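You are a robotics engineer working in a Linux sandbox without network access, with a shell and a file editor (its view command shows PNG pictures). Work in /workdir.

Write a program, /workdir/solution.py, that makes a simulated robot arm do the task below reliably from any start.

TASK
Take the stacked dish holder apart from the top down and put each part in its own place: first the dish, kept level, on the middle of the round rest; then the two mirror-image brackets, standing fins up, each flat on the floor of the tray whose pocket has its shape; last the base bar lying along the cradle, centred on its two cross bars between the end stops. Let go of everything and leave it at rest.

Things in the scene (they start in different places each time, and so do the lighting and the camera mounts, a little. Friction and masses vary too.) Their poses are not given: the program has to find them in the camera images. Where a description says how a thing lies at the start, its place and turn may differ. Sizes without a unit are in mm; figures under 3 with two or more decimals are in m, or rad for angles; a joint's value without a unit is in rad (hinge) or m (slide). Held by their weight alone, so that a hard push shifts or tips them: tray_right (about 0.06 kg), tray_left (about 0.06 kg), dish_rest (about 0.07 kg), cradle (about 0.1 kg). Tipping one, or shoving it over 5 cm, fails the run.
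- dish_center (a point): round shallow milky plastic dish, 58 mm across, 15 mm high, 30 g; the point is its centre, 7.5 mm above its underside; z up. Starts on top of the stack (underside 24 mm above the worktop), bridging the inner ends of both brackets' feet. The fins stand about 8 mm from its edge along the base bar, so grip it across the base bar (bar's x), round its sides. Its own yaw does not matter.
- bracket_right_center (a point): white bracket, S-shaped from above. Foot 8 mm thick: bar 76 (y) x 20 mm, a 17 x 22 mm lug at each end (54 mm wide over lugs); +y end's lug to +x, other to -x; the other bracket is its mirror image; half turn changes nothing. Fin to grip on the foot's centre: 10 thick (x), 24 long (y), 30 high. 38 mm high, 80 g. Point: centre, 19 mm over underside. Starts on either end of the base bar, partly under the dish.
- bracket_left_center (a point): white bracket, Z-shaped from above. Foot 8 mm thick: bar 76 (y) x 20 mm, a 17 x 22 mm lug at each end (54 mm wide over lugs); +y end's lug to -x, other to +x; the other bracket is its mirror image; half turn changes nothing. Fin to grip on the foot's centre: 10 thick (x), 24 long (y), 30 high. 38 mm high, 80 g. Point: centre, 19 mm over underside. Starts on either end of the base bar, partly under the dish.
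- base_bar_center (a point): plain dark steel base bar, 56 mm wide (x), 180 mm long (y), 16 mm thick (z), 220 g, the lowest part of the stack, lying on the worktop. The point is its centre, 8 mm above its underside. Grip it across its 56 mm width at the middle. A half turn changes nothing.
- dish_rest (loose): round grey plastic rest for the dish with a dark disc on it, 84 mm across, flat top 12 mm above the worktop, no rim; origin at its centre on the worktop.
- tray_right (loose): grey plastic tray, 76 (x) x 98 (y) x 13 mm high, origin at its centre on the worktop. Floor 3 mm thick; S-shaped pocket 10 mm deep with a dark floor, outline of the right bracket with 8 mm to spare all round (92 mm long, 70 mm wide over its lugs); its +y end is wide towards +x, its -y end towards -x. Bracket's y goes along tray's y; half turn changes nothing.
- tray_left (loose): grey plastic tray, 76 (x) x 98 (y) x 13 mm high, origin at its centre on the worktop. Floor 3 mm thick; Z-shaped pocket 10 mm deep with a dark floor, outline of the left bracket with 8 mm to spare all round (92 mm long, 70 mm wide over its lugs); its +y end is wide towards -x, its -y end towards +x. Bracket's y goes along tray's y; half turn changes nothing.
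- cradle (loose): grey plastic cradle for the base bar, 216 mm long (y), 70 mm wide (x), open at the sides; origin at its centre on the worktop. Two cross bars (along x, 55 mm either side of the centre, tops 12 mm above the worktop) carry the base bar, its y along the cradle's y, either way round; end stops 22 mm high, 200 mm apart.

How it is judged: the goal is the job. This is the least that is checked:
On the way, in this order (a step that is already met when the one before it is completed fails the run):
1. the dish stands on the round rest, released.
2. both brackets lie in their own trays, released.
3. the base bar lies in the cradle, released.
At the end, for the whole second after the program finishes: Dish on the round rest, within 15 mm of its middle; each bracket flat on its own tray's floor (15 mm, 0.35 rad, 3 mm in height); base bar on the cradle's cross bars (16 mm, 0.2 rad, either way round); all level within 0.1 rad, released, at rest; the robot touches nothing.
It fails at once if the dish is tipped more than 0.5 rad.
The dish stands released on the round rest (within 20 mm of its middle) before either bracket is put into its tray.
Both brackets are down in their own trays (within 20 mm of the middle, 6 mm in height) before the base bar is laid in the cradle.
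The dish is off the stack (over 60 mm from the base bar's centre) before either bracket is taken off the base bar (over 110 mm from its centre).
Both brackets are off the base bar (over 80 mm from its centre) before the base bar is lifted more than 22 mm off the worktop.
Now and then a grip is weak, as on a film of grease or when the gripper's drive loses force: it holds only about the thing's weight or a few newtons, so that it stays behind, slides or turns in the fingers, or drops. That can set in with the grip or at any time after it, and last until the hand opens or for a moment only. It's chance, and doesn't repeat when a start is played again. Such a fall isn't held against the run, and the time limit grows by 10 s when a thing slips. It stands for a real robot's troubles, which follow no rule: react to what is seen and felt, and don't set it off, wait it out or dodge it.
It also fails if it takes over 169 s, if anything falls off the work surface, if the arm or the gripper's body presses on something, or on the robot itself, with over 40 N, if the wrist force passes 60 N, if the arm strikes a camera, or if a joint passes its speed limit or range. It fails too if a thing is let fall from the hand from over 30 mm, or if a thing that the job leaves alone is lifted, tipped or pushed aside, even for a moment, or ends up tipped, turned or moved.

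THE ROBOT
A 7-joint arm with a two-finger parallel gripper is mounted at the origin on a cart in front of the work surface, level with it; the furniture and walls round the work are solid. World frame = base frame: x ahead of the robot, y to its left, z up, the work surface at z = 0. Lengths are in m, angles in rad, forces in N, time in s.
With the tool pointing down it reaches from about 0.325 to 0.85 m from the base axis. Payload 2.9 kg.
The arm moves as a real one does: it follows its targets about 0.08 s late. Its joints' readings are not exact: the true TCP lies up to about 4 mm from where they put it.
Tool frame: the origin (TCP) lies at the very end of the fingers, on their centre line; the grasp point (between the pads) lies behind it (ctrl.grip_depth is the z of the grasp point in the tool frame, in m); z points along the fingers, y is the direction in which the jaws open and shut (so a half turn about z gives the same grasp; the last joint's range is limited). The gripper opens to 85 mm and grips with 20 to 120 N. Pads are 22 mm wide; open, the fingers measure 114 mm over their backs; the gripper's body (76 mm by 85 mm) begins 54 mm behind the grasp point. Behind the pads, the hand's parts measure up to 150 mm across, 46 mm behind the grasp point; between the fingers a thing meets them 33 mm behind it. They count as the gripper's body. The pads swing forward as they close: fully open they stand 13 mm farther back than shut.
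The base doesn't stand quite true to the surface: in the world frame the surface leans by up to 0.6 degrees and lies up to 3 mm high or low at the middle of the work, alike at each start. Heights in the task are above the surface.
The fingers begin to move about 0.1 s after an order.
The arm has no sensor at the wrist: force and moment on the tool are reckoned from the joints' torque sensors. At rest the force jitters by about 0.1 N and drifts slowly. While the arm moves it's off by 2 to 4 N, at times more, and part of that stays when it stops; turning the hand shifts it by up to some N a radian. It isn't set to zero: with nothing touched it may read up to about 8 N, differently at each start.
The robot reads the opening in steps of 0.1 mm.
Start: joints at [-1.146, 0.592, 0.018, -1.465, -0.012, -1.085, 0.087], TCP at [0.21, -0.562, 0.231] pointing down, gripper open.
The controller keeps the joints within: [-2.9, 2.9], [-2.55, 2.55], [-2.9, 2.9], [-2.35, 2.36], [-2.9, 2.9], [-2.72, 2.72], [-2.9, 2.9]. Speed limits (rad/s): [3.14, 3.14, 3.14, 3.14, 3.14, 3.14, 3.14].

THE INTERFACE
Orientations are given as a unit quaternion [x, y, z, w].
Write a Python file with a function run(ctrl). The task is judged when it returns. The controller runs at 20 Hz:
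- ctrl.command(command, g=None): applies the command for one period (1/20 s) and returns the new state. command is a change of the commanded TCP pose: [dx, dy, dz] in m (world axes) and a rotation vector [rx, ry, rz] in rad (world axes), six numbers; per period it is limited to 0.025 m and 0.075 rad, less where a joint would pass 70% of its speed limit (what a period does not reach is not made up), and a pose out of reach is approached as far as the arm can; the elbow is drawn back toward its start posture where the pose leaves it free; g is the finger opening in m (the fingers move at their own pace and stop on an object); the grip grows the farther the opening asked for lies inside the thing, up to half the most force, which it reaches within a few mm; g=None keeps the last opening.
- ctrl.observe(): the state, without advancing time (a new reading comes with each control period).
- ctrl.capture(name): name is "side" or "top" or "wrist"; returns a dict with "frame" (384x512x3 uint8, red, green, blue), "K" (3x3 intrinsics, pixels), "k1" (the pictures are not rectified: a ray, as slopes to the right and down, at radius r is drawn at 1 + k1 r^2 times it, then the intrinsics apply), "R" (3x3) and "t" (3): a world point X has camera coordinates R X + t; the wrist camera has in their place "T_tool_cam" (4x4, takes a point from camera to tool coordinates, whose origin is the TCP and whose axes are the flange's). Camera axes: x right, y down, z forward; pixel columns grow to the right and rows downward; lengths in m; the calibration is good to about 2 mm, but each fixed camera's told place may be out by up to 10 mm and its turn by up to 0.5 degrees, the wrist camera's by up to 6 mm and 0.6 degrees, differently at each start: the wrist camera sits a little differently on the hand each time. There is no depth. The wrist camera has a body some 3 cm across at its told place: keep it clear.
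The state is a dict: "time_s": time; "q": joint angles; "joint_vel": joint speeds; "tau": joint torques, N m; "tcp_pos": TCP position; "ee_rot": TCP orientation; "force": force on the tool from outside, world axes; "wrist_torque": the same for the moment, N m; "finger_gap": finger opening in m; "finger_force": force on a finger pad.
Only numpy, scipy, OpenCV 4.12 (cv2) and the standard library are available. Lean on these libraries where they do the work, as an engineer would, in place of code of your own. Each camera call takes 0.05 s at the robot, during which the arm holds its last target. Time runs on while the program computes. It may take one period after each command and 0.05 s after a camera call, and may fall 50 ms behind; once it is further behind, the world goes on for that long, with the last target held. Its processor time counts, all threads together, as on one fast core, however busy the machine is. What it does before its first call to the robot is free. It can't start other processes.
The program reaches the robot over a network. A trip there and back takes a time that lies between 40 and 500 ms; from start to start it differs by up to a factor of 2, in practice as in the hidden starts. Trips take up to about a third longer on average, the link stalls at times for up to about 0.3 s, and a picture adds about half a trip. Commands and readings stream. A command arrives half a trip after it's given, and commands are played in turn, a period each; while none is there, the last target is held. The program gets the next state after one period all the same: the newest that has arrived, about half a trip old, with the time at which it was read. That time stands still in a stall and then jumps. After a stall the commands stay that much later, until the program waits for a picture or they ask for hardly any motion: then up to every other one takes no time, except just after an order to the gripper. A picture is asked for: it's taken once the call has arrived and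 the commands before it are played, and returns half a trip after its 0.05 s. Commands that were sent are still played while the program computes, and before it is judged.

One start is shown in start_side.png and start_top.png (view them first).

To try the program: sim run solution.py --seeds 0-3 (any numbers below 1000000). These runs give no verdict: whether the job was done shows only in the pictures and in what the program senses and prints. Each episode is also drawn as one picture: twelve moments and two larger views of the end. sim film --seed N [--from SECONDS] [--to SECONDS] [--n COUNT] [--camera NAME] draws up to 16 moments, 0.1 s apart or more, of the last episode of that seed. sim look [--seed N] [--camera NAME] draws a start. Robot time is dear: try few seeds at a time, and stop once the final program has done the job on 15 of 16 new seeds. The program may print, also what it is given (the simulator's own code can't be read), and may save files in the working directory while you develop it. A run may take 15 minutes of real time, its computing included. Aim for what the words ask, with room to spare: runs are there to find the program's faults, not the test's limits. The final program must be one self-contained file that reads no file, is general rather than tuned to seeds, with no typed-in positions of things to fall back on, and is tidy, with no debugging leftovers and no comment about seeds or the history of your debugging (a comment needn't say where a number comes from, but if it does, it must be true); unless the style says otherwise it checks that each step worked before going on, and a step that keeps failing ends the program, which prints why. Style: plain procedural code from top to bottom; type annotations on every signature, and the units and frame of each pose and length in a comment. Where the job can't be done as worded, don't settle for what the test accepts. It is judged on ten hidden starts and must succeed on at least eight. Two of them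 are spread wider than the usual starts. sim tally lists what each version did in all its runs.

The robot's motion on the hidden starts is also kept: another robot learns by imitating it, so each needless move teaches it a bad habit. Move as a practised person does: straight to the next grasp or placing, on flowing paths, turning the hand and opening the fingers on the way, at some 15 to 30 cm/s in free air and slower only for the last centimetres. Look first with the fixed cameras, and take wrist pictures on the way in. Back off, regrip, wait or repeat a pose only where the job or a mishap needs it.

View /workdir/start_side.png

View /workdir/start_top.png

```bash
cd /workdir; ls -la; sim --help; sim run --help; sim look --help; sim film --help; nproc; python3 -V
```

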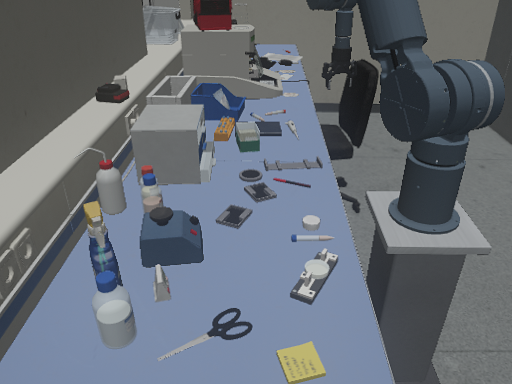

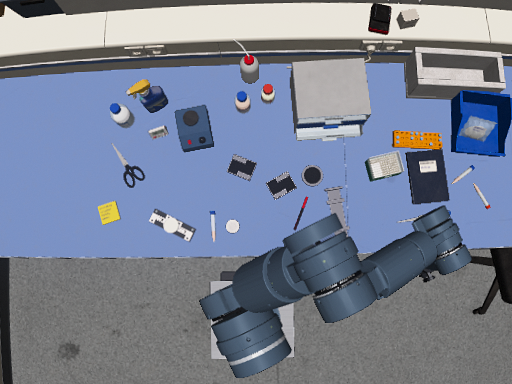

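```text
total 520
drwxr-xr-x  3 agent agent   4096 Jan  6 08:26 .
drwxr-xr-x 23 root  root    4096 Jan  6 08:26 ..
drwxr-xr-x  2 agent agent   4096 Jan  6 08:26 pics
-rw-r--r--  1 agent agent 232847 Jan  1  1970 start_side.png
-rw-r--r--  1 agent agent 283731 Jan  1  1970 start_top.png
usage: sim [-h] {run,look,film,tally} ...

positional arguments:
  {run,look,film,tally}

options:
  -h, --help            show this help message and exit
usage: sim run [-h] [--seeds SEEDS] [--film] program

positional arguments:
  program

options:
  -h, --help     show this help message and exit
  --seeds SEEDS
  --film
usage: sim look [-h] [--seed SEED] [--camera CAMERA]

options:
  -h, --help       show this help message and exit
  --seed SEED
  --camera CAMERA
usage: sim film [-h] [--seed SEED] [--from START] [--to STOP] [--n N]
                [--camera CAMERA]

options:
  -h, --help       show this help message and exit
  --seed SEED
  --from START
  --to STOP
  --n N
  --camera CAMERA
4
Python 3.13.15
```

```bash
cd /workdir; for s in 0 1 2 3 4 5; do sim look --seed $s; done; sim look --seed 0 --camera wrist; ls pics; python3 -c "import cv2,scipy,numpy;print(cv2.__version__,scipy.__version__,numpy.__version__)"; pip list 2>/dev/null; sim tally
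```

```text
picture: /workdir/pics/look_1.png
picture: /workdir/pics/look_2.png
picture: /workdir/pics/look_3.png
picture: /workdir/pics/look_4.png
picture: /workdir/pics/look_5.png
picture: /workdir/pics/look_6.png
picture: /workdir/pics/look_7.png
look_1.png
look_2.png
look_3.png
look_4.png
look_5.png
look_6.png
look_7.png
4.12.0 1.16.1 2.3.5
no runs yet
```

View /workdir/pics/look_1.png

View /workdir/pics/look_2.png

View /workdir/pics/look_7.png

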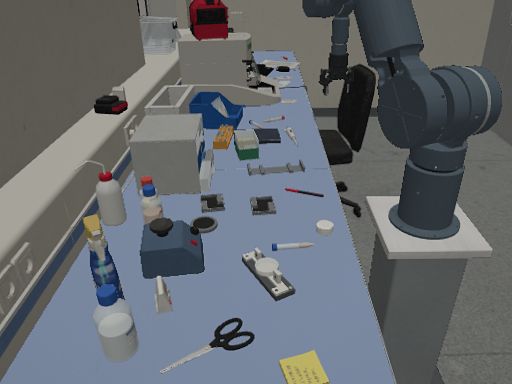

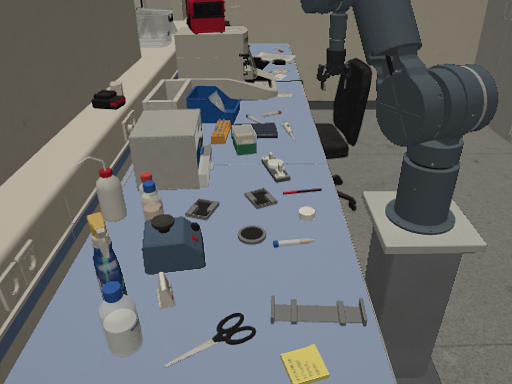

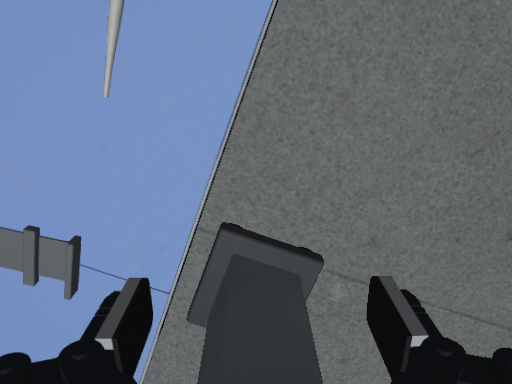

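```bash
cd /workdir; mkdir -p data; cat > grab.py <<'E'
import pickle,time,numpy as np,os,glob
def run(ctrl):
    d={'s':ctrl.observe()}
    for n in ('top','side','wrist'):
        d[n]=ctrl.capture(n)
        print(n,{k:np.round(v,4).tolist() for k,v in d[n].items() if k!='frame'}, ctrl.observe()['time_s'])
    print(d['s'],ctrl.grip_depth,[a for a in dir(ctrl) if a[0]!='_'])
    pickle.dump(d,open('data/g%d.pkl'%len(glob.glob('data/g*.pkl')),'wb'))
E
time sim run grab.py --seeds 0-1; ls data
for s in $(seq 0 15); do f=$(sim look --seed $s --camera top | cut -d' ' -f2); cp $f data/top$s.png; done
python3 -c "
import cv2,numpy as np
I=[cv2.imread(f'data/top{s}.png')[60:290,60:460] for s in range(16)]
cv2.imwrite('m.png',np.vstack([np.hstack(I[i*4:i*4+4]) for i in range(4)]))"
```

View /workdir/m.png

```text
seed 0: ran (2.09 s)
  peaks (forces smoothed over 0.04 s; joint_speed as a share of its limit): {'wrist_N': 0.13, 'joint_speed': 0.0}
  printed:
    top {'K': [[483.4663, 0.0, 258.5241], [0.0, 483.4663, 187.3712], [0.0, 0.0, 1.0]], 'k1': -0.2047, 'R': [[-0.0002, -1.0, 0.0053], [-0.9898, -0.0006, -0.1423], [0.1423, -0.0053, -0.9898]], 't': [-0.027, 0.5307, 1.8093]} 0.1917
    side {'K': [[418.9297, 0.0, 260.3695], [0.0, 418.9297, 194.8439], [0.0, 0.0, 1.0]], 'k1': -0.0572, 'R': [[-0.9999, -0.0116, -0.0068], [0.0003, 0.4877, -0.873], [0.0134, -0.873, -0.4876]], 't': [0.508, 0.071, 1.3011]} 0.45
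    wrist {'K': [[383.2737, 0.0, 255.0143], [0.0, 383.2737, 191.6032], [0.0, 0.0, 1.0]], 'k1': -0.085, 'T_tool_cam': [[-0.0001, -0.9454, -0.326, 0.0834], [1.0, -0.0001, 0.0, 0.0004], [-0.0001, -0.326, 0.9454, -0.143], [0.0, 0.0, 0.0, 1.0]]} 0.7167
    {'time_s': 0.0, 'q': array([-1.14645093,  0.59202987,  0.01994744, -1.46511527, -0.01050392,
           -1.0849134 ,  0.08720464]), 'joint_vel': array([-5.84449869e-03, -9.77073953e-04, -4.06445469e-03,  1.16458717e-03,
           -8.46782314e-04,  2.08984342e-03,  7.23862455e-05]), 'tau': array([-1.50887710e+00, -1.29325810e+02, -8.92204121e+00,  4.18908784e+01,
           -2.83732454e+00,  5.19350262e-01,  1.14581562e-01]), 'tcp_pos': array([ 0.21128355, -0.56153271,  0.23090633]), 'ee_rot': array([ 8.21873918e-01, -5.69668661e-01,  3.08924965e-04, -8.85681574e-04]), 'force': array([ 2.23059116,  2.42295852, -3.93953423]), 'wrist_torque': array([ 0.40140338, -0.19200464,  0.10841801]), 'finger_force': 0.0, 'finger_gap': 0.08535} -0.0187 ['Unreachable', 'capture', 'command', 'grip_depth', 'observe']
seed 1: ran (2.17 s)
  peaks (forces smoothed over 0.04 s; joint_speed as a share of its limit): {'wrist_N': 0.13, 'joint_speed': 0.0}
  printed:
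    top {'K': [[483.4663, 0.0, 258.5241], [0.0, 483.4663, 187.3712], [0.0, 0.0, 1.0]], 'k1': -0.2047, 'R': [[-0.019, -0.9998, 0.0027], [-0.992, 0.0185, -0.1252], [0.1251, -0.0051, -0.9921]], 't': [-0.0264, 0.4936, 1.8113]} 0.2
    side {'K': [[418.9297, 0.0, 260.3695], [0.0, 418.9297, 194.8439], [0.0, 0.0, 1.0]], 'k1': -0.0572, 'R': [[-1.0, 0.0057, -0.0036], [0.0059, 0.5005, -0.8657], [-0.0031, -0.8657, -0.5005]], 't': [0.5045, 0.0669, 1.3261]} 0.5
    wrist {'K': [[383.2737, 0.0, 255.0143], [0.0, 383.2737, 191.6032], [0.0, 0.0, 1.0]], 'k1': -0.085, 'T_tool_cam': [[-0.0001, -0.9454, -0.326, 0.0834], [1.0, -0.0001, 0.0, 0.0004], [-0.0001, -0.326, 0.9454, -0.143], [0.0, 0.0, 0.0, 1.0]]} 0.7917
    {'time_s': 0.0, 'q': array([-1.14644778,  0.59203276,  0.01994304, -1.46511841, -0.01050303,
           -1.08490506,  0.0871984 ]), 'joint_vel': array([-0.0056653 , -0.00052197, -0.00172645,  0.00222472, -0.00069296,
            0.00115966,  0.00042347]), 'tau': array([ 1.25483859e+00, -1.27454640e+02, -6.72790929e+00,  3.90354562e+01,
           -1.46036959e+00, -5.83538359e-01, -2.93706257e-02]), 'tcp_pos': array([ 0.21128343, -0.5615332 ,  0.23090391]), 'ee_rot': array([ 8.21875440e-01, -5.69666466e-01,  3.09515350e-04, -8.84430322e-04]), 'force': array([-0.15422357, -3.63905303, -1.05172467]), 'wrist_torque': array([-0.00132299,  0.00505157, -0.03228214]), 'finger_force': 0.0, 'finger_gap': 0.08535} -0.0187 ['Unreachable', 'capture', 'command', 'grip_depth', 'observe']
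2 run
g0.pkl
g1.pkl

real	0m13.556s
user	0m0.080s
sys	0m0.012s
```

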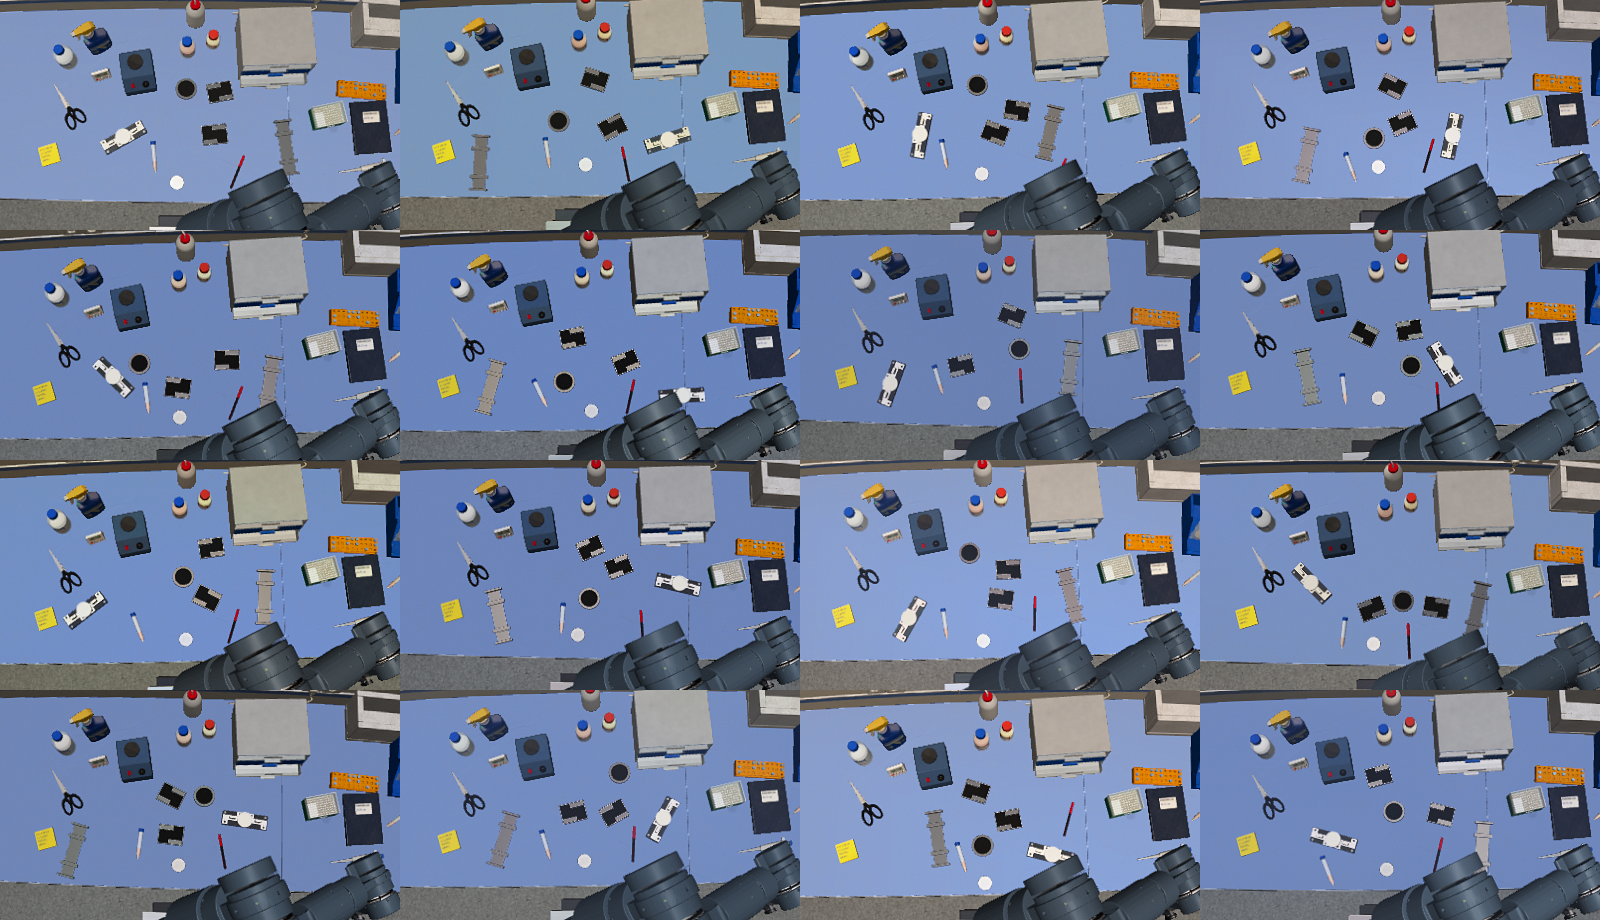

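```bash
cd /workdir; cat > cam.py <<'E'
import numpy as np,cv2
def proj(c,X):
    P=X@np.array(c['R']).T+c['t']; u=P[...,:2]/P[...,2:]; u=u*(1+c['k1']*(u*u).sum(-1,keepdims=True)); K=np.array(c['K'])
    return u*[K[0,0],K[1,1]]+K[:2,2]
def rect(c,x0,x1,y0,y1,res,z=0):
    x,y=np.meshgrid(np.arange(x1,x0,-res),np.arange(y1,y0,-res),indexing='ij')
    p=proj(c,np.stack([x,y,x*0+z],-1)).astype('f4')
    return cv2.remap(c['frame'],p[...,0],p[...,1],cv2.INTER_CUBIC)
E
python3 -c "
from cam import *
import pickle
R=[]
for i in (0,1):
    d=pickle.load(open(f'data/g{i}.pkl','rb'))
    R.append(np.hstack([rect(d[n],.2,.9,-.6,.6,.0013,0.01) for n in ('top','side')]))
cv2.imwrite('m.png',np.vstack(R)[...,::-1])"
```

View /workdir/m.png

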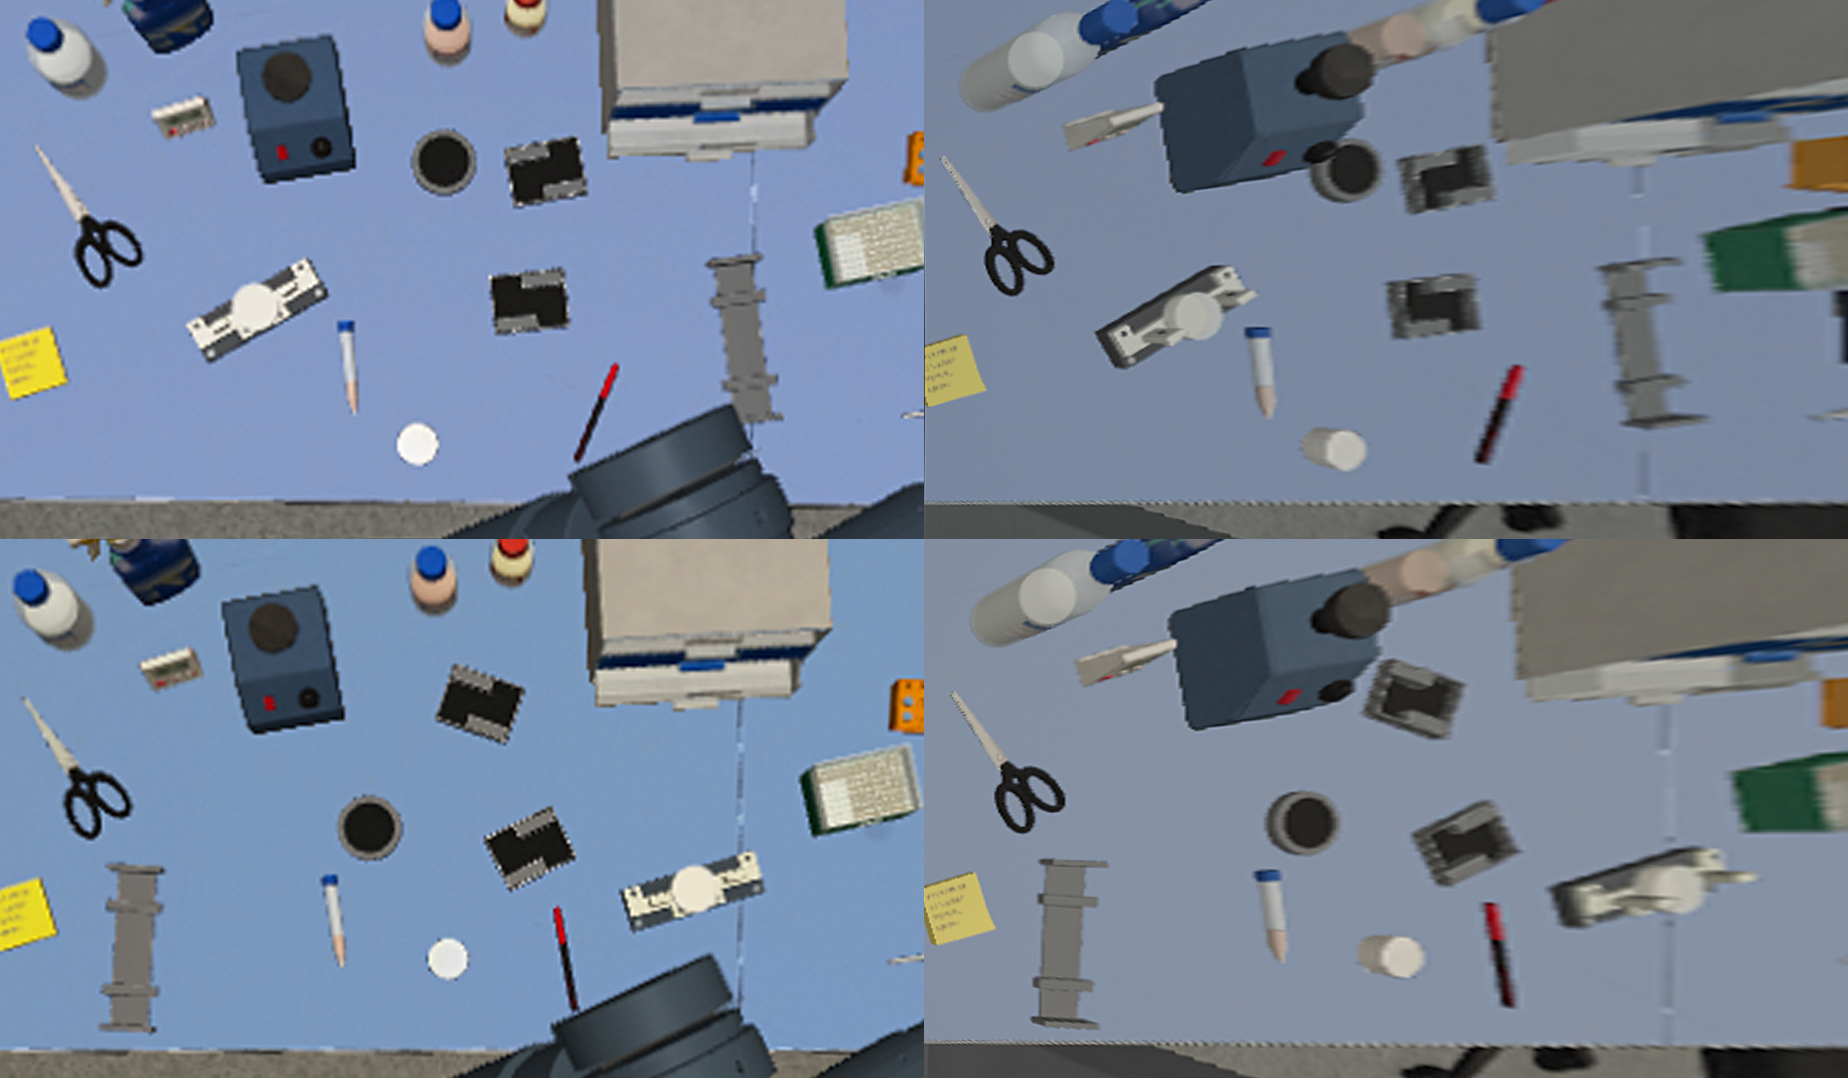

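```bash
cd /workdir; cat > explore.py <<'E'
import pickle,numpy as np
from scipy.spatial.transform import Rotation as Ro
def down(y): return Ro.from_euler('z',y)*Ro.from_euler('x',np.pi)
def run(ctrl):
    s=ctrl.observe(); C={'p':s['tcp_pos'].copy(),'R':Ro.from_quat(s['ee_rot'])}; log=[];shots=[]
    def mv(p,yaw,g=None,v=.3):
        p=np.array(p);d=p-C['p'];r=(down(np.radians(yaw))*C['R'].inv()).as_rotvec()
        n=int(max(np.linalg.norm(d)/v*1.6,np.linalg.norm(r)/1.3*1.6,.4)*20)+1
        u=.5-.5*np.cos(np.linspace(0,np.pi,n+1))
        for k in np.diff(u):
            s=ctrl.command(np.r_[d*k,r*k],g);C['p']=C['p']+d*k;log.append((C['p'].copy(),s))
        C['R']=down(np.radians(yaw))
    def shot(n='wrist'):
        c=ctrl.capture(n);s=ctrl.observe();c['s']=s;c['n']=n
        for i in range(3): s2=ctrl.command(np.zeros(6))
        c['s2']=s2;shots.append(c)
        print(len(shots)-1,round(s['time_s'],2),np.round((s['tcp_pos']-C['p'])*1e3,2),np.round((s2['tcp_pos']-C['p'])*1e3,2),np.round((Ro.from_quat(s2['ee_rot'])*C['R'].inv()).as_rotvec(),4),np.round(s['q'],2),np.round(s['force'],1),s['finger_gap'])
    shot()
    mv([.46,-.365,.12],0);shot()
    mv([.508,-.088,.1],-85,.03);shot()
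    mv([.508,-.088,.1],0,.01);shot()
    mv([.508,-.088,.1],85,.056);shot()
    mv([.65,-.06,.15],0,.085);shot()
    mv([.502,.267,.14],-62);shot()
    mv([.502,.267,.09],-62,.072);shot()
    mv([.502,.267,.11],28);shot()
    mv([.502,.267,.11],118);shot()
    for x,y in ((.4,.36),(.58,.05),(.42,-.02),(.56,-.26)):
        mv([x,y,.1],0,0.);mv([x,y,.012],0)
        for i in range(8): s=ctrl.command(np.zeros(6))
        f0=s['force'][2];o=[]
        for i in range(70):
            s=ctrl.command([0,0,-.0003,0,0,0]);C['p'][2]-=.0003;o.append((round(C['p'][2]*1e3,1),round(s['tcp_pos'][2]*1e3,2),round(s['force'][2]-f0,1)))
            if s['force'][2]-f0>5:break
        for i in range(8): s=ctrl.command(np.zeros(6));o.append((round(s['tcp_pos'][2]*1e3,2),round(s['force'][2]-f0,1)))
        print(x,y,np.array(o[-14:-8]).tolist(),np.array(o[-8:]).tolist())
        mv([x,y,.1],0)
    pickle.dump((shots,log),open('data/e0.pkl','wb'))
E
sim run explore.py --seeds 0
python3 -c "
import pickle,cv2,numpy as np
S,l=pickle.load(open('data/e0.pkl','rb'))
I=[s['frame'] for s in S[1:10]]
cv2.imwrite('m.png',np.vstack([np.hstack(I[i*3:i*3+3]) for i in range(3)])[...,::-1])"
```

View /workdir/m.png

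```text
seed 0: ran (46.43 s)
  peaks (forces smoothed over 0.04 s; joint_speed as a share of its limit): {'wrist_N': 52.88, 'joint_speed': 0.44}
  printed:
    0 0.19 [-0.   -0.09  0.11] [ 0.06 -0.1   0.13] [-0.0003 -0.0001  0.    ] [-1.15  0.59  0.02 -1.46 -0.01 -1.08  0.09] [ 1.9  2.1 -3.7] 0.08535
    1 2.42 [-0.    3.63 -1.13] [-1.2   0.21 -0.04] [-0.0022  0.0012  0.0037] [-0.72  0.65  0.2  -1.7  -0.17 -0.81 -0.45] [-4.5  0.9 -5.5] 0.08535
    2 4.67 [-0.19  0.28  0.21] [-0.19  0.53  0.17] [-0.0005  0.0008  0.0007] [ 0.08  0.73 -0.24 -1.73  0.25 -0.71  1.19] [ 1.7  2.1 -4.8] 0.03
    3 6.95 [-0.72 -1.36  0.18] [-0.71 -1.34  0.18] [-0.0023 -0.0009  0.    ] [-0.16  0.61  0.1  -1.89 -0.1  -0.65  0.01] [-4.7  1.7 -4.7] 0.01005
    4 9.22 [-2.58 -1.09  0.4 ] [-2.56 -1.14  0.37] [-0.0006  0.0005 -0.0008] [-0.29  0.56  0.28 -1.97 -0.25 -0.64 -1.33] [-2.5 -6.5 -3.7] 0.05594999999999999
    5 11.51 [-0.5   0.77 -1.  ] [-1.34  0.82 -1.16] [-0.0007 -0.0002 -0.001 ] [ 0.01  0.8  -0.05 -1.34  0.04 -1.01 -0.05] [-4.6  0.6 -5.8] 0.08504999999999999
    6 13.88 [ 1.35 -2.16  5.37] [ 0.83 -0.98  3.1 ] [ 0.0017 -0.0009 -0.0048] [ 0.73  0.74 -0.26 -1.54  0.23 -0.89  1.47] [ 0.2  4.  -3.4] 0.08504999999999999
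    7 14.75 [-3.35 -0.46 -2.46] [-3.13 -0.73 -2.35] [-0.0042  0.0061  0.0006] [ 0.7   0.8  -0.2  -1.59  0.2  -0.77  1.49] [-0.   3.2 -5.5] 0.072
    8 17.18 [ 1.12 -0.17  1.04] [ 1.09 -0.16  1.02] [ 0.002  -0.0073  0.0014] [ 0.46  0.65  0.16 -1.75 -0.15 -0.75  0.21] [-5.  -2.  -4.8] 0.072
    9 19.54 [-3.43 -3.1  -2.06] [-3.38 -3.1  -1.92] [-0.0053  0.0066 -0.0014] [ 0.34  0.62  0.33 -1.82 -0.28 -0.76 -1.24] [ 1.8 -5.9 -3.8] 0.072
    0.4 0.36 [[-4.8, 0.37, 3.5], [-5.1, 0.18, 4.3], [-5.4, -0.64, 4.7], [-5.7, -1.47, 3.4], [-6.0, -2.42, 1.9], [-6.3, -2.94, 16.6]] [[-2.91, 11.5], [-2.96, 18.4], [-2.97, 21.1], [-2.98, 22.8], [-3.01, 28.2], [-3.02, 31.0], [-3.04, 34.9], [-3.05, 37.7]]
    0.58 0.05 [[-3.3, -0.57, 1.9], [-3.6, -0.78, 2.4], [-3.9, -1.17, 2.9], [-4.2, -1.48, 3.1], [-4.5, -1.73, 3.6], [-4.8, -2.05, 11.2]] [[-2.05, 12.4], [-2.08, 16.2], [-2.1, 19.8], [-2.11, 22.1], [-2.13, 25.5], [-2.15, 29.0], [-2.18, 35.0], [-2.19, 37.2]]
    0.42 -0.02 [[-1.5, 0.33, 0.4], [-1.8, 0.07, -0.1], [-2.1, -0.19, 0.6], [-2.4, -0.54, 0.1], [-2.7, -0.89, -0.0], [-3.0, -0.98, 8.0]] [[-1.04, 17.5], [-1.06, 21.4], [-1.09, 27.6], [-1.11, 32.9], [-1.13, 37.1], [-1.14, 37.7], [-1.13, 36.5], [-1.13, 35.6]]
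    0.56 -0.26 [[-1.5, 0.32, 1.2], [-1.8, 0.02, 0.8], [-2.1, -0.18, 0.6], [-2.4, -0.18, 0.6], [-2.7, -0.18, 0.6], [-3.0, -0.83, 7.1]] [[-0.85, 9.7], [-0.85, 9.9], [-0.85, 10.5], [-0.88, 14.0], [-0.9, 17.2], [-0.91, 19.7], [-0.91, 20.5], [-0.92, 21.0]]
seed 0 drawn, picture: /workdir/pics/film_3_0.png
1 run
```

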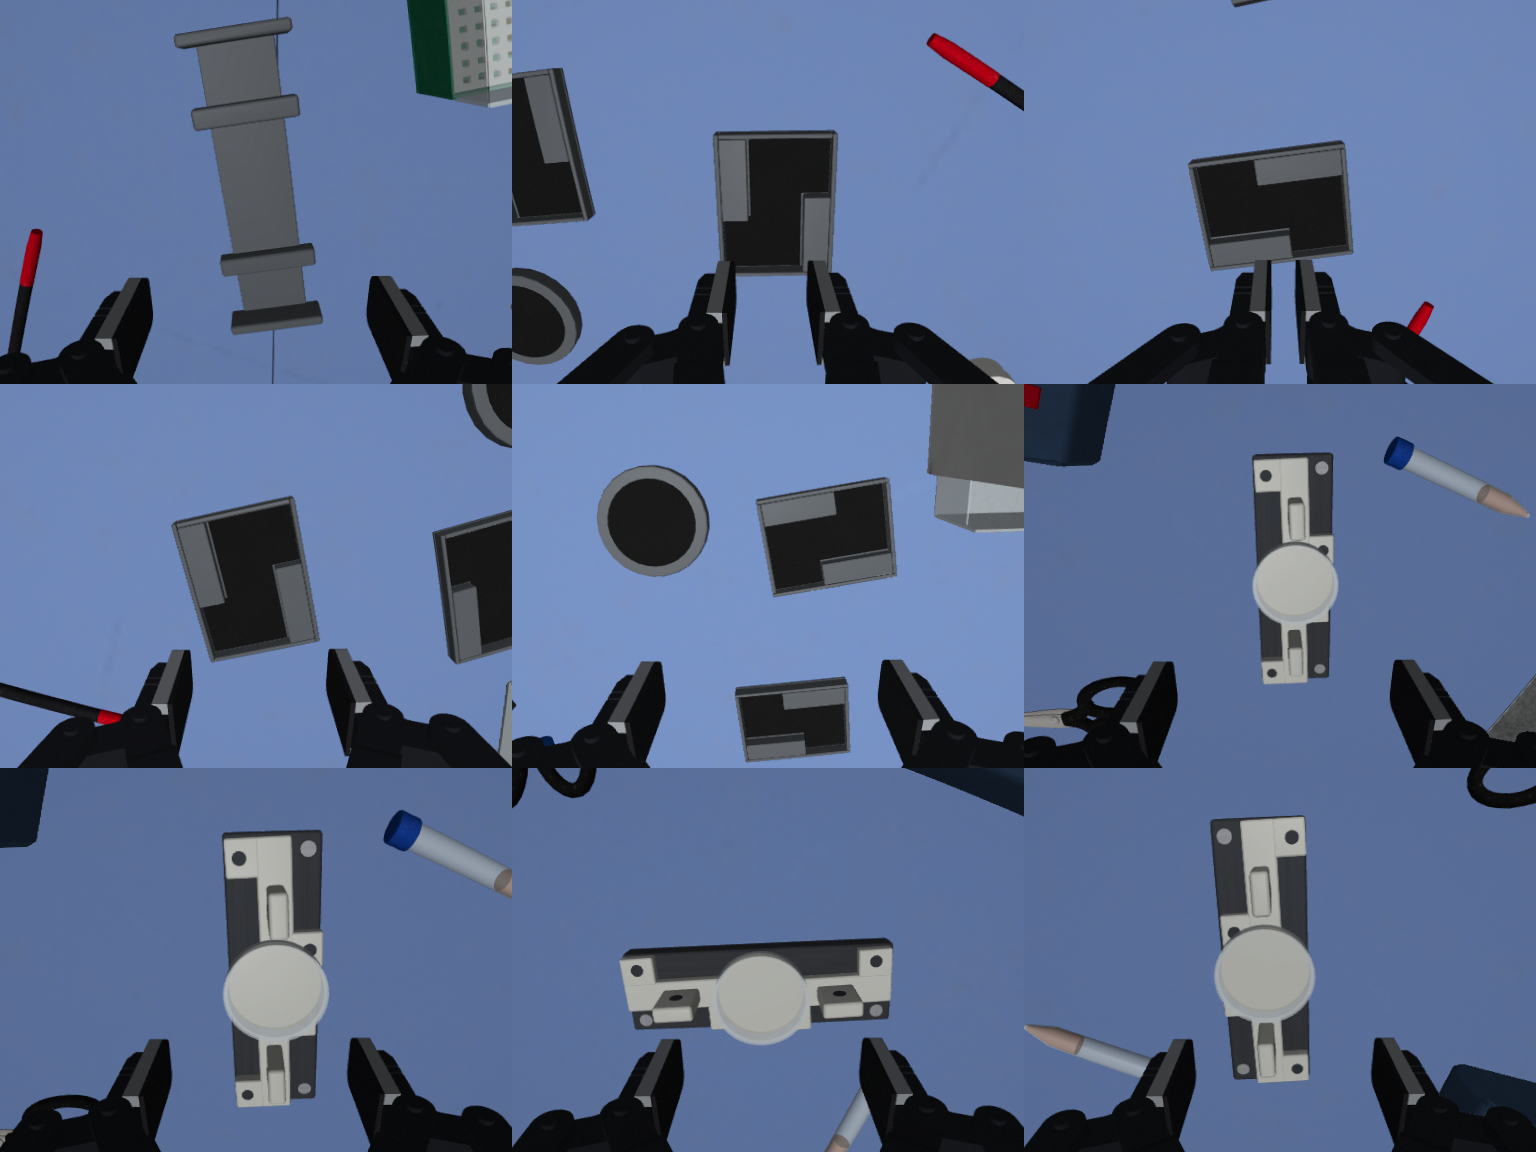

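```bash
cd /workdir; python3 -c "
import pickle,cv2,numpy as np
S,l=pickle.load(open('data/e0.pkl','rb'))
np.set_printoptions(suppress=True,linewidth=160)
for i,(p,s) in enumerate(l):
  if 190<i<420 and i%2==0: print(i,round(s['time_s'],3),np.round(p*1e3,1),np.round((s['tcp_pos']-p)*1e3,1),np.round(s['force'],1),round(s['finger_gap'],4))
z=lambda im:cv2.resize(im,None,fx=3,fy=3,interpolation=cv2.INTER_CUBIC)
a=z(S[7]['frame'][40:370,170:370]);b=z(S[1]['frame'][10:340,150:350]);c=z(S[2]['frame'][54:384,170:370])
cv2.imwrite('m.png',np.hstack([a,b,c])[...,::-1])"
```

View /workdir/m.png

```text
192 12.1 [631.4 -18.9 148.7] [ 12.2 -36.1  -0.7] [-3.3 -2.3 -4.1] 0.085
194 12.208 [622.8   0.1 148.2] [ 15.  -41.8  -0.1] [-2.7 -0.3 -4.5] 0.085
196 12.308 [613.   21.7 147.5] [ 18.7 -49.1   0.6] [-2.3  0.3 -4.4] 0.085
198 12.408 [602.2  45.5 146.8] [ 21.3 -54.7   0.9] [-2.8  0.1 -6.5] 0.085
200 12.508 [590.8  70.8 146. ] [ 23.5 -58.7   1.2] [-2.3  0.8 -4.8] 0.085
202 12.592 [579.   96.9 145.2] [ 26.8 -65.4   1.5] [-2.7  1.2 -4.6] 0.085
204 12.7 [567.1 123.2 144.4] [ 26.7 -64.6   1.7] [-1.4  0.8 -4.4] 0.085
206 12.808 [555.4 149.  143.6] [ 25.7 -61.9   1.7] [-2.   1.5 -4.2] 0.085
208 12.908 [544.3 173.6 142.9] [ 25.  -59.9   1.7] [-1.5  1.2 -4.1] 0.085
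210 13.008 [534.  196.4 142.2] [ 23.5 -56.4   1.7] [ 0.4  1.4 -4.1] 0.085
212 13.108 [524.7 216.8 141.5] [ 21.6 -51.3   2.2] [-1.   1.7 -4.7] 0.085
214 13.208 [516.8 234.2 141. ] [ 19.4 -44.8   3.4] [ 0.2  1.  -5.9] 0.085
216 13.292 [510.5 248.3 140.6] [ 18.1 -40.4   4.8] [ 0.1  1.5 -4.7] 0.085
218 13.408 [505.8 258.6 140.3] [ 12.9 -28.6   6.2] [-0.8  4.  -4.1] 0.085
220 13.508 [503.  264.9 140.1] [  8.4 -19.9   6.7] [ 0.7  3.  -3.7] 0.085
222 13.608 [502. 267. 140.] [  3.1 -11.1   5.6] [ 0.9  2.2 -4.7] 0.085
224 14.133 [502.  267.  134.2] [-0.6 -0.1  7.1] [ 0.5  3.2 -4.1] 0.085
226 14.233 [502.  267.  119.3] [-2.5  0.9 19.9] [-0.3  2.6 -3.1] 0.085
228 14.333 [502.  267.  102.5] [-3.2  3.8 33.7] [ 0.1  2.1 -3.9] 0.0783
230 14.433 [502.  267.   91.5] [-0.6  3.8 36.4] [ 1.2  2.3 -2.4] 0.072
232 14.95 [502. 267.  90.] [-2.6 -0.7 -1.9] [ 1.3  3.4 -4.3] 0.072
234 15.042 [502.  267.   90.3] [-1.9 -1.6 -2.3] [ 0.1  2.9 -4. ] 0.072
236 15.142 [502.  267.   90.8] [-1.9 -1.3 -3.7] [-1.   2.7 -3.9] 0.072
238 15.25 [502.  267.   91.5] [-1.8 -1.1 -3.1] [ 0.6  2.5 -4.5] 0.072
240 15.35 [502.  267.   92.5] [-1.2 -0.8 -2.2] [ 0.3  2.5 -6.4] 0.072
242 15.45 [502.  267.   93.7] [-1.  -0.6 -2.1] [-0.2  3.7 -5.7] 0.072
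244 15.55 [502. 267.  95.] [-1.  -0.7 -2.4] [-0.6  1.7 -6.6] 0.072
246 15.65 [502.  267.   96.5] [-0.9 -0.7 -2.8] [ 0.7  3.  -6.7] 0.072
248 15.75 [502. 267.  98.] [-0.9 -0.8 -3.1] [-1.   2.6 -5.9] 0.072
250 15.85 [502.  267.   99.6] [-0.9 -0.8 -3.1] [-3.3  2.3 -5.2] 0.072
252 15.95 [502.  267.  101.2] [-0.8 -0.9 -3.1] [-2.4  2.4 -5.4] 0.072
254 16.05 [502.  267.  102.8] [-0.7 -0.9 -3. ] [-3.7  1.8 -5.5] 0.072
256 16.15 [502.  267.  104.3] [-0.7 -1.  -2.7] [-3.   1.1 -7.2] 0.072
258 16.25 [502.  267.  105.7] [-0.6 -1.  -2.5] [-4.   0.  -4.2] 0.072
260 16.35 [502.  267.  106.9] [-0.5 -1.1 -2.1] [-6.2 -0.8 -5. ] 0.072
262 16.4 [502. 267. 108.] [-0.4 -1.  -2.4] [-4.7 -0.4 -6.7] 0.072
264 16.55 [502.  267.  108.9] [ 0.1 -0.8 -1.2] [-3.9  0.8 -5.6] 0.072
266 16.642 [502.  267.  109.5] [ 0.3 -0.7 -0.9] [-5.9  0.7 -6.2] 0.072
268 16.742 [502.  267.  109.9] [ 0.4 -0.8 -0.9] [-5.  -0.4 -6.1] 0.072
270 16.85 [502. 267. 110.] [ 0.6 -0.3 -0. ] [-5.  -1.1 -4.6] 0.072
272 17.417 [502. 267. 110.] [ 0.3 -1.3  1.1] [-4.5 -2.5 -5.5] 0.072
274 17.525 [502. 267. 110.] [-1.8 -3.   1.3] [-5.7 -4.  -6.7] 0.072
276 17.617 [502. 267. 110.] [-1.  -1.6  2.6] [-5.9 -2.9 -7.1] 0.072
278 17.708 [502. 267. 110.] [-0.2 -0.3  3.4] [-5.5 -1.2 -5. ] 0.072
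280 17.825 [502. 267. 110.] [-0.5 -0.8  2.7] [-5.6 -1.5 -4.7] 0.072
282 17.925 [502. 267. 110.] [-0.6  1.2  2.9] [-4.2 -3.8 -3.8] 0.072
284 18.017 [502. 267. 110.] [0.4 3.4 2.2] [-3.2 -3.5 -3.9] 0.072
286 18.125 [502. 267. 110.] [-0.5  3.   0.1] [-3.8 -3.  -4.6] 0.072
288 18.217 [502. 267. 110.] [-1.9  2.1 -2.1] [-5.3 -5.3 -4.6] 0.072
290 18.317 [502. 267. 110.] [-2.4  1.7 -2.5] [-3.8 -6.5 -4.2] 0.072
292 18.417 [502. 267. 110.] [-2.4  1.5 -2.3] [-4.2 -5.6 -3.2] 0.072
294 18.525 [502. 267. 110.] [-2.5  1.2 -2.1] [-2.6 -5.7 -2.6] 0.072
296 18.625 [502. 267. 110.] [-2.7  1.  -2.1] [-3.8 -3.7 -5.6] 0.072
298 18.708 [502. 267. 110.] [-2.7  0.9 -2.1] [-2.8 -6.7 -4.5] 0.072
300 18.817 [502. 267. 110.] [-2.8  0.7 -2.1] [-1.9 -6.5 -4.7] 0.072
302 18.917 [502. 267. 110.] [-2.8  0.7 -2.1] [ 0.  -7.3 -3.4] 0.072
304 19.017 [502. 267. 110.] [-2.7  0.6 -2.1] [-0.4 -7.7 -4.2] 0.072
306 19.125 [502. 267. 110.] [-2.7  0.6 -2.1] [-0.3 -6.2 -3.7] 0.072
308 19.217 [502. 267. 110.] [-2.7  0.6 -2.1] [ 0.8 -5.4 -3.4] 0.072
310 19.733 [501.9 267.1 110. ] [-2.8 -3.  -1.4] [ 1.3 -6.1 -3.4] 0.072
312 19.842 [501.1 267.8 109.9] [-3.  -3.  -0.9] [-0.2 -7.1 -5.3] 0.072
314 19.933 [499.6 269.2 109.8] [-0.5 -4.4  0.7] [ 0.  -7.4 -4.6] 0.072
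316 20.042 [497.3 271.3 109.5] [ 2.9 -4.8  3. ] [-0.4 -6.4 -4.6] 0.0577
318 20.142 [494.4 274.  109.3] [ 5.9 -5.1  5.1] [ 0.3 -7.1 -5.6] 0.0427
320 20.242 [490.7 277.3 108.9] [ 7.6 -6.1  5.7] [ 0.4 -8.8 -6.1] 0.0274
322 20.342 [486.5 281.1 108.5] [ 8.5 -7.6  5. ] [ 0.1 -9.5 -4.4] 0.0124
324 20.442 [481.7 285.5 108. ] [ 9.6 -8.6  4.9] [ 1.1 -8.2 -4.8] 0.0003
326 20.542 [476.5 290.2 107.5] [11.1 -9.9  5.1] [ 0.5 -7.7 -4.9] 0.0
328 20.633 [470.9 295.4 106.9] [ 12.5 -11.    5.3] [-0.7 -8.2 -6.3] 0.0
330 20.742 [465.  300.8 106.4] [ 12.8 -11.2   5.3] [-1.7 -8.  -3.4] 0.0
332 20.833 [458.8 306.4 105.8] [ 13.8 -12.    5.3] [-0.8 -8.6 -4.3] 0.0
334 20.933 [452.6 312.1 105.2] [ 14.1 -12.3   5.3] [-2.9 -6.6 -5.7] 0.0
336 21.033 [446.3 317.8 104.5] [ 14.3 -12.3   5.3] [-2.1 -6.3 -5.6] 0.0
338 21.133 [440.1 323.4 103.9] [ 14.2 -12.1   5.2] [-2.5 -6.5 -4.6] 0.0
340 21.233 [434.  329.  103.3] [ 14.1 -11.5   5.1] [-3.1 -6.8 -4.9] 0.0
342 21.342 [428.3 334.2 102.8] [ 13.4 -10.1   4.9] [-2.8 -4.7 -3.7] 0.0
344 21.425 [422.8 339.2 102.2] [ 14.1 -10.    4.9] [-2.8 -1.8 -6.4] 0.0
346 21.542 [417.8 343.8 101.7] [12.9 -7.6  4.6] [-3.3 -3.4 -5. ] 0.0
348 21.642 [413.3 347.9 101.3] [12.4 -6.1  4.4] [-3.7 -0.8 -6. ] 0.0
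350 21.742 [409.4 351.5 100.9] [11.9 -4.4  4.2] [-2.7 -0.2 -4.6] 0.0
352 21.842 [406.1 354.5 100.6] [11.1 -2.6  4. ] [-4.5 -1.2 -4.8] 0.0
354 21.942 [403.4 356.9 100.3] [ 9.8 -1.   3.8] [-3.4 -0.1 -4.4] 0.0
356 22.042 [401.5 358.6 100.2] [7.7 0.2 3.6] [-3.4 -0.3 -4.2] 0.0
358 22.142 [400.4 359.6 100. ] [6.1 1.8 3.4] [-2.7 -1.  -5.1] 0.0
360 22.242 [400. 360. 100.] [4.3 3.5 3.2] [-4.3  0.4 -4.2] 0.0
362 22.342 [400.  360.   91.6] [ 3.   4.8 11.5] [-2.9 -0.  -4.7] 0.0
364 22.433 [400.  360.   69.6] [ 2.   3.8 33.5] [-2.6  0.8 -4.6] 0.0
366 22.533 [400.  360.   42.4] [ 1.2  4.7 59.6] [-2.8 -0.2 -2.1] 0.0
368 22.642 [400.  360.   20.4] [ 0.2  6.5 63.8] [-5.  -0.3 -3. ] 0.0
370 22.742 [400. 360.  12.] [ 0.1  4.9 44.1] [-3.7  1.2 -2.8] 0.0
372 26.692 [400.  360.    0.8] [-0.9 -0.2 -3.9] [-14.8  -1.9  36.3] 0.0
374 26.783 [400.  360.   20.3] [ -0.9  -0.2 -23.4] [-15.3  -2.1  39.9] 0.0
376 26.892 [400.  360.   46.8] [ -0.9  -0.2 -50. ] [-16.3  -1.9  44. ] 0.0
378 26.917 [400.  360.   73.4] [ -0.9  -0.2 -76.5] [-16.4  -2.   44.9] 0.0
380 26.917 [400.  360.   92.9] [ -0.9  -0.2 -96. ] [-16.4  -2.   44.9] 0.0
382 27.192 [400. 360. 100.] [ -3.3  -2.5 -93.6] [-6.  -0.8 -7.5] 0.0
384 27.292 [401.2 358.  100. ] [ -5.9  -0.3 -68.7] [-4.4  0.5 -8. ] 0.0
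386 27.392 [404.6 352.  100. ] [ -8.8   2.8 -39.8] [-4.1  1.5 -5.3] 0.0
388 27.492 [410.3 342.2 100. ] [-13.2  13.6 -16.7] [-3.3  1.1 -4.7] 0.0
390 27.575 [418.1 328.9 100. ] [-20.   28.   -6.1] [-4.6  1.1 -3.6] 0.0
392 27.692 [427.7 312.4 100. ] [-29.4  44.   -4.2] [-4.5  0.9 -6.6] 0.0
394 27.775 [438.9 293.1 100. ] [-40.1  62.8  -4.1] [-6.2  1.3 -5.6] 0.0
396 27.892 [451.4 271.4 100. ] [-44.   75.8  -2. ] [-5.1  2.8 -4.9] 0.0
398 27.983 [465.  248.1 100. ] [-49.8  86.2   0. ] [-4.8  1.9 -4.8] 0.0
400 28.092 [479.2 223.7 100. ] [-54.6  89.9   0.8] [-3.3  2.  -4.2] 0.0
402 28.192 [493.6 198.8 100. ] [-58.5  94.    1.2] [-4.3  0.8 -5.2] 0.0
404 28.275 [508. 174. 100.] [-61.6 100.1   1.6] [-5.5  1.3 -4. ] 0.0
406 28.392 [521.9 150.  100. ] [-59.7  96.    1.9] [-3.6  2.2 -4.9] 0.0
408 28.417 [535.  127.5 100. ] [-69.4 112.6   1.8] [-5.4  1.7 -4.7] 0.0
410 28.417 [546.9 107.  100. ] [-81.3 133.1   1.8] [-5.4  1.7 -4.7] 0.0
412 28.692 [557.4  89.  100. ] [-54.   82.    2.6] [-4.1  1.9 -6. ] 0.0
414 28.792 [566.1  74.  100. ] [-46.5  73.7   5.7] [-3.9  0.1 -4.4] 0.0
416 28.892 [572.8  62.4 100. ] [-43.7  69.1   6. ] [-4.8  2.1 -4.3] 0.0
418 28.983 [577.4  54.5 100. ] [-37.1  56.4   5.8] [-3.9 -0.5 -6.3] 0.0
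```

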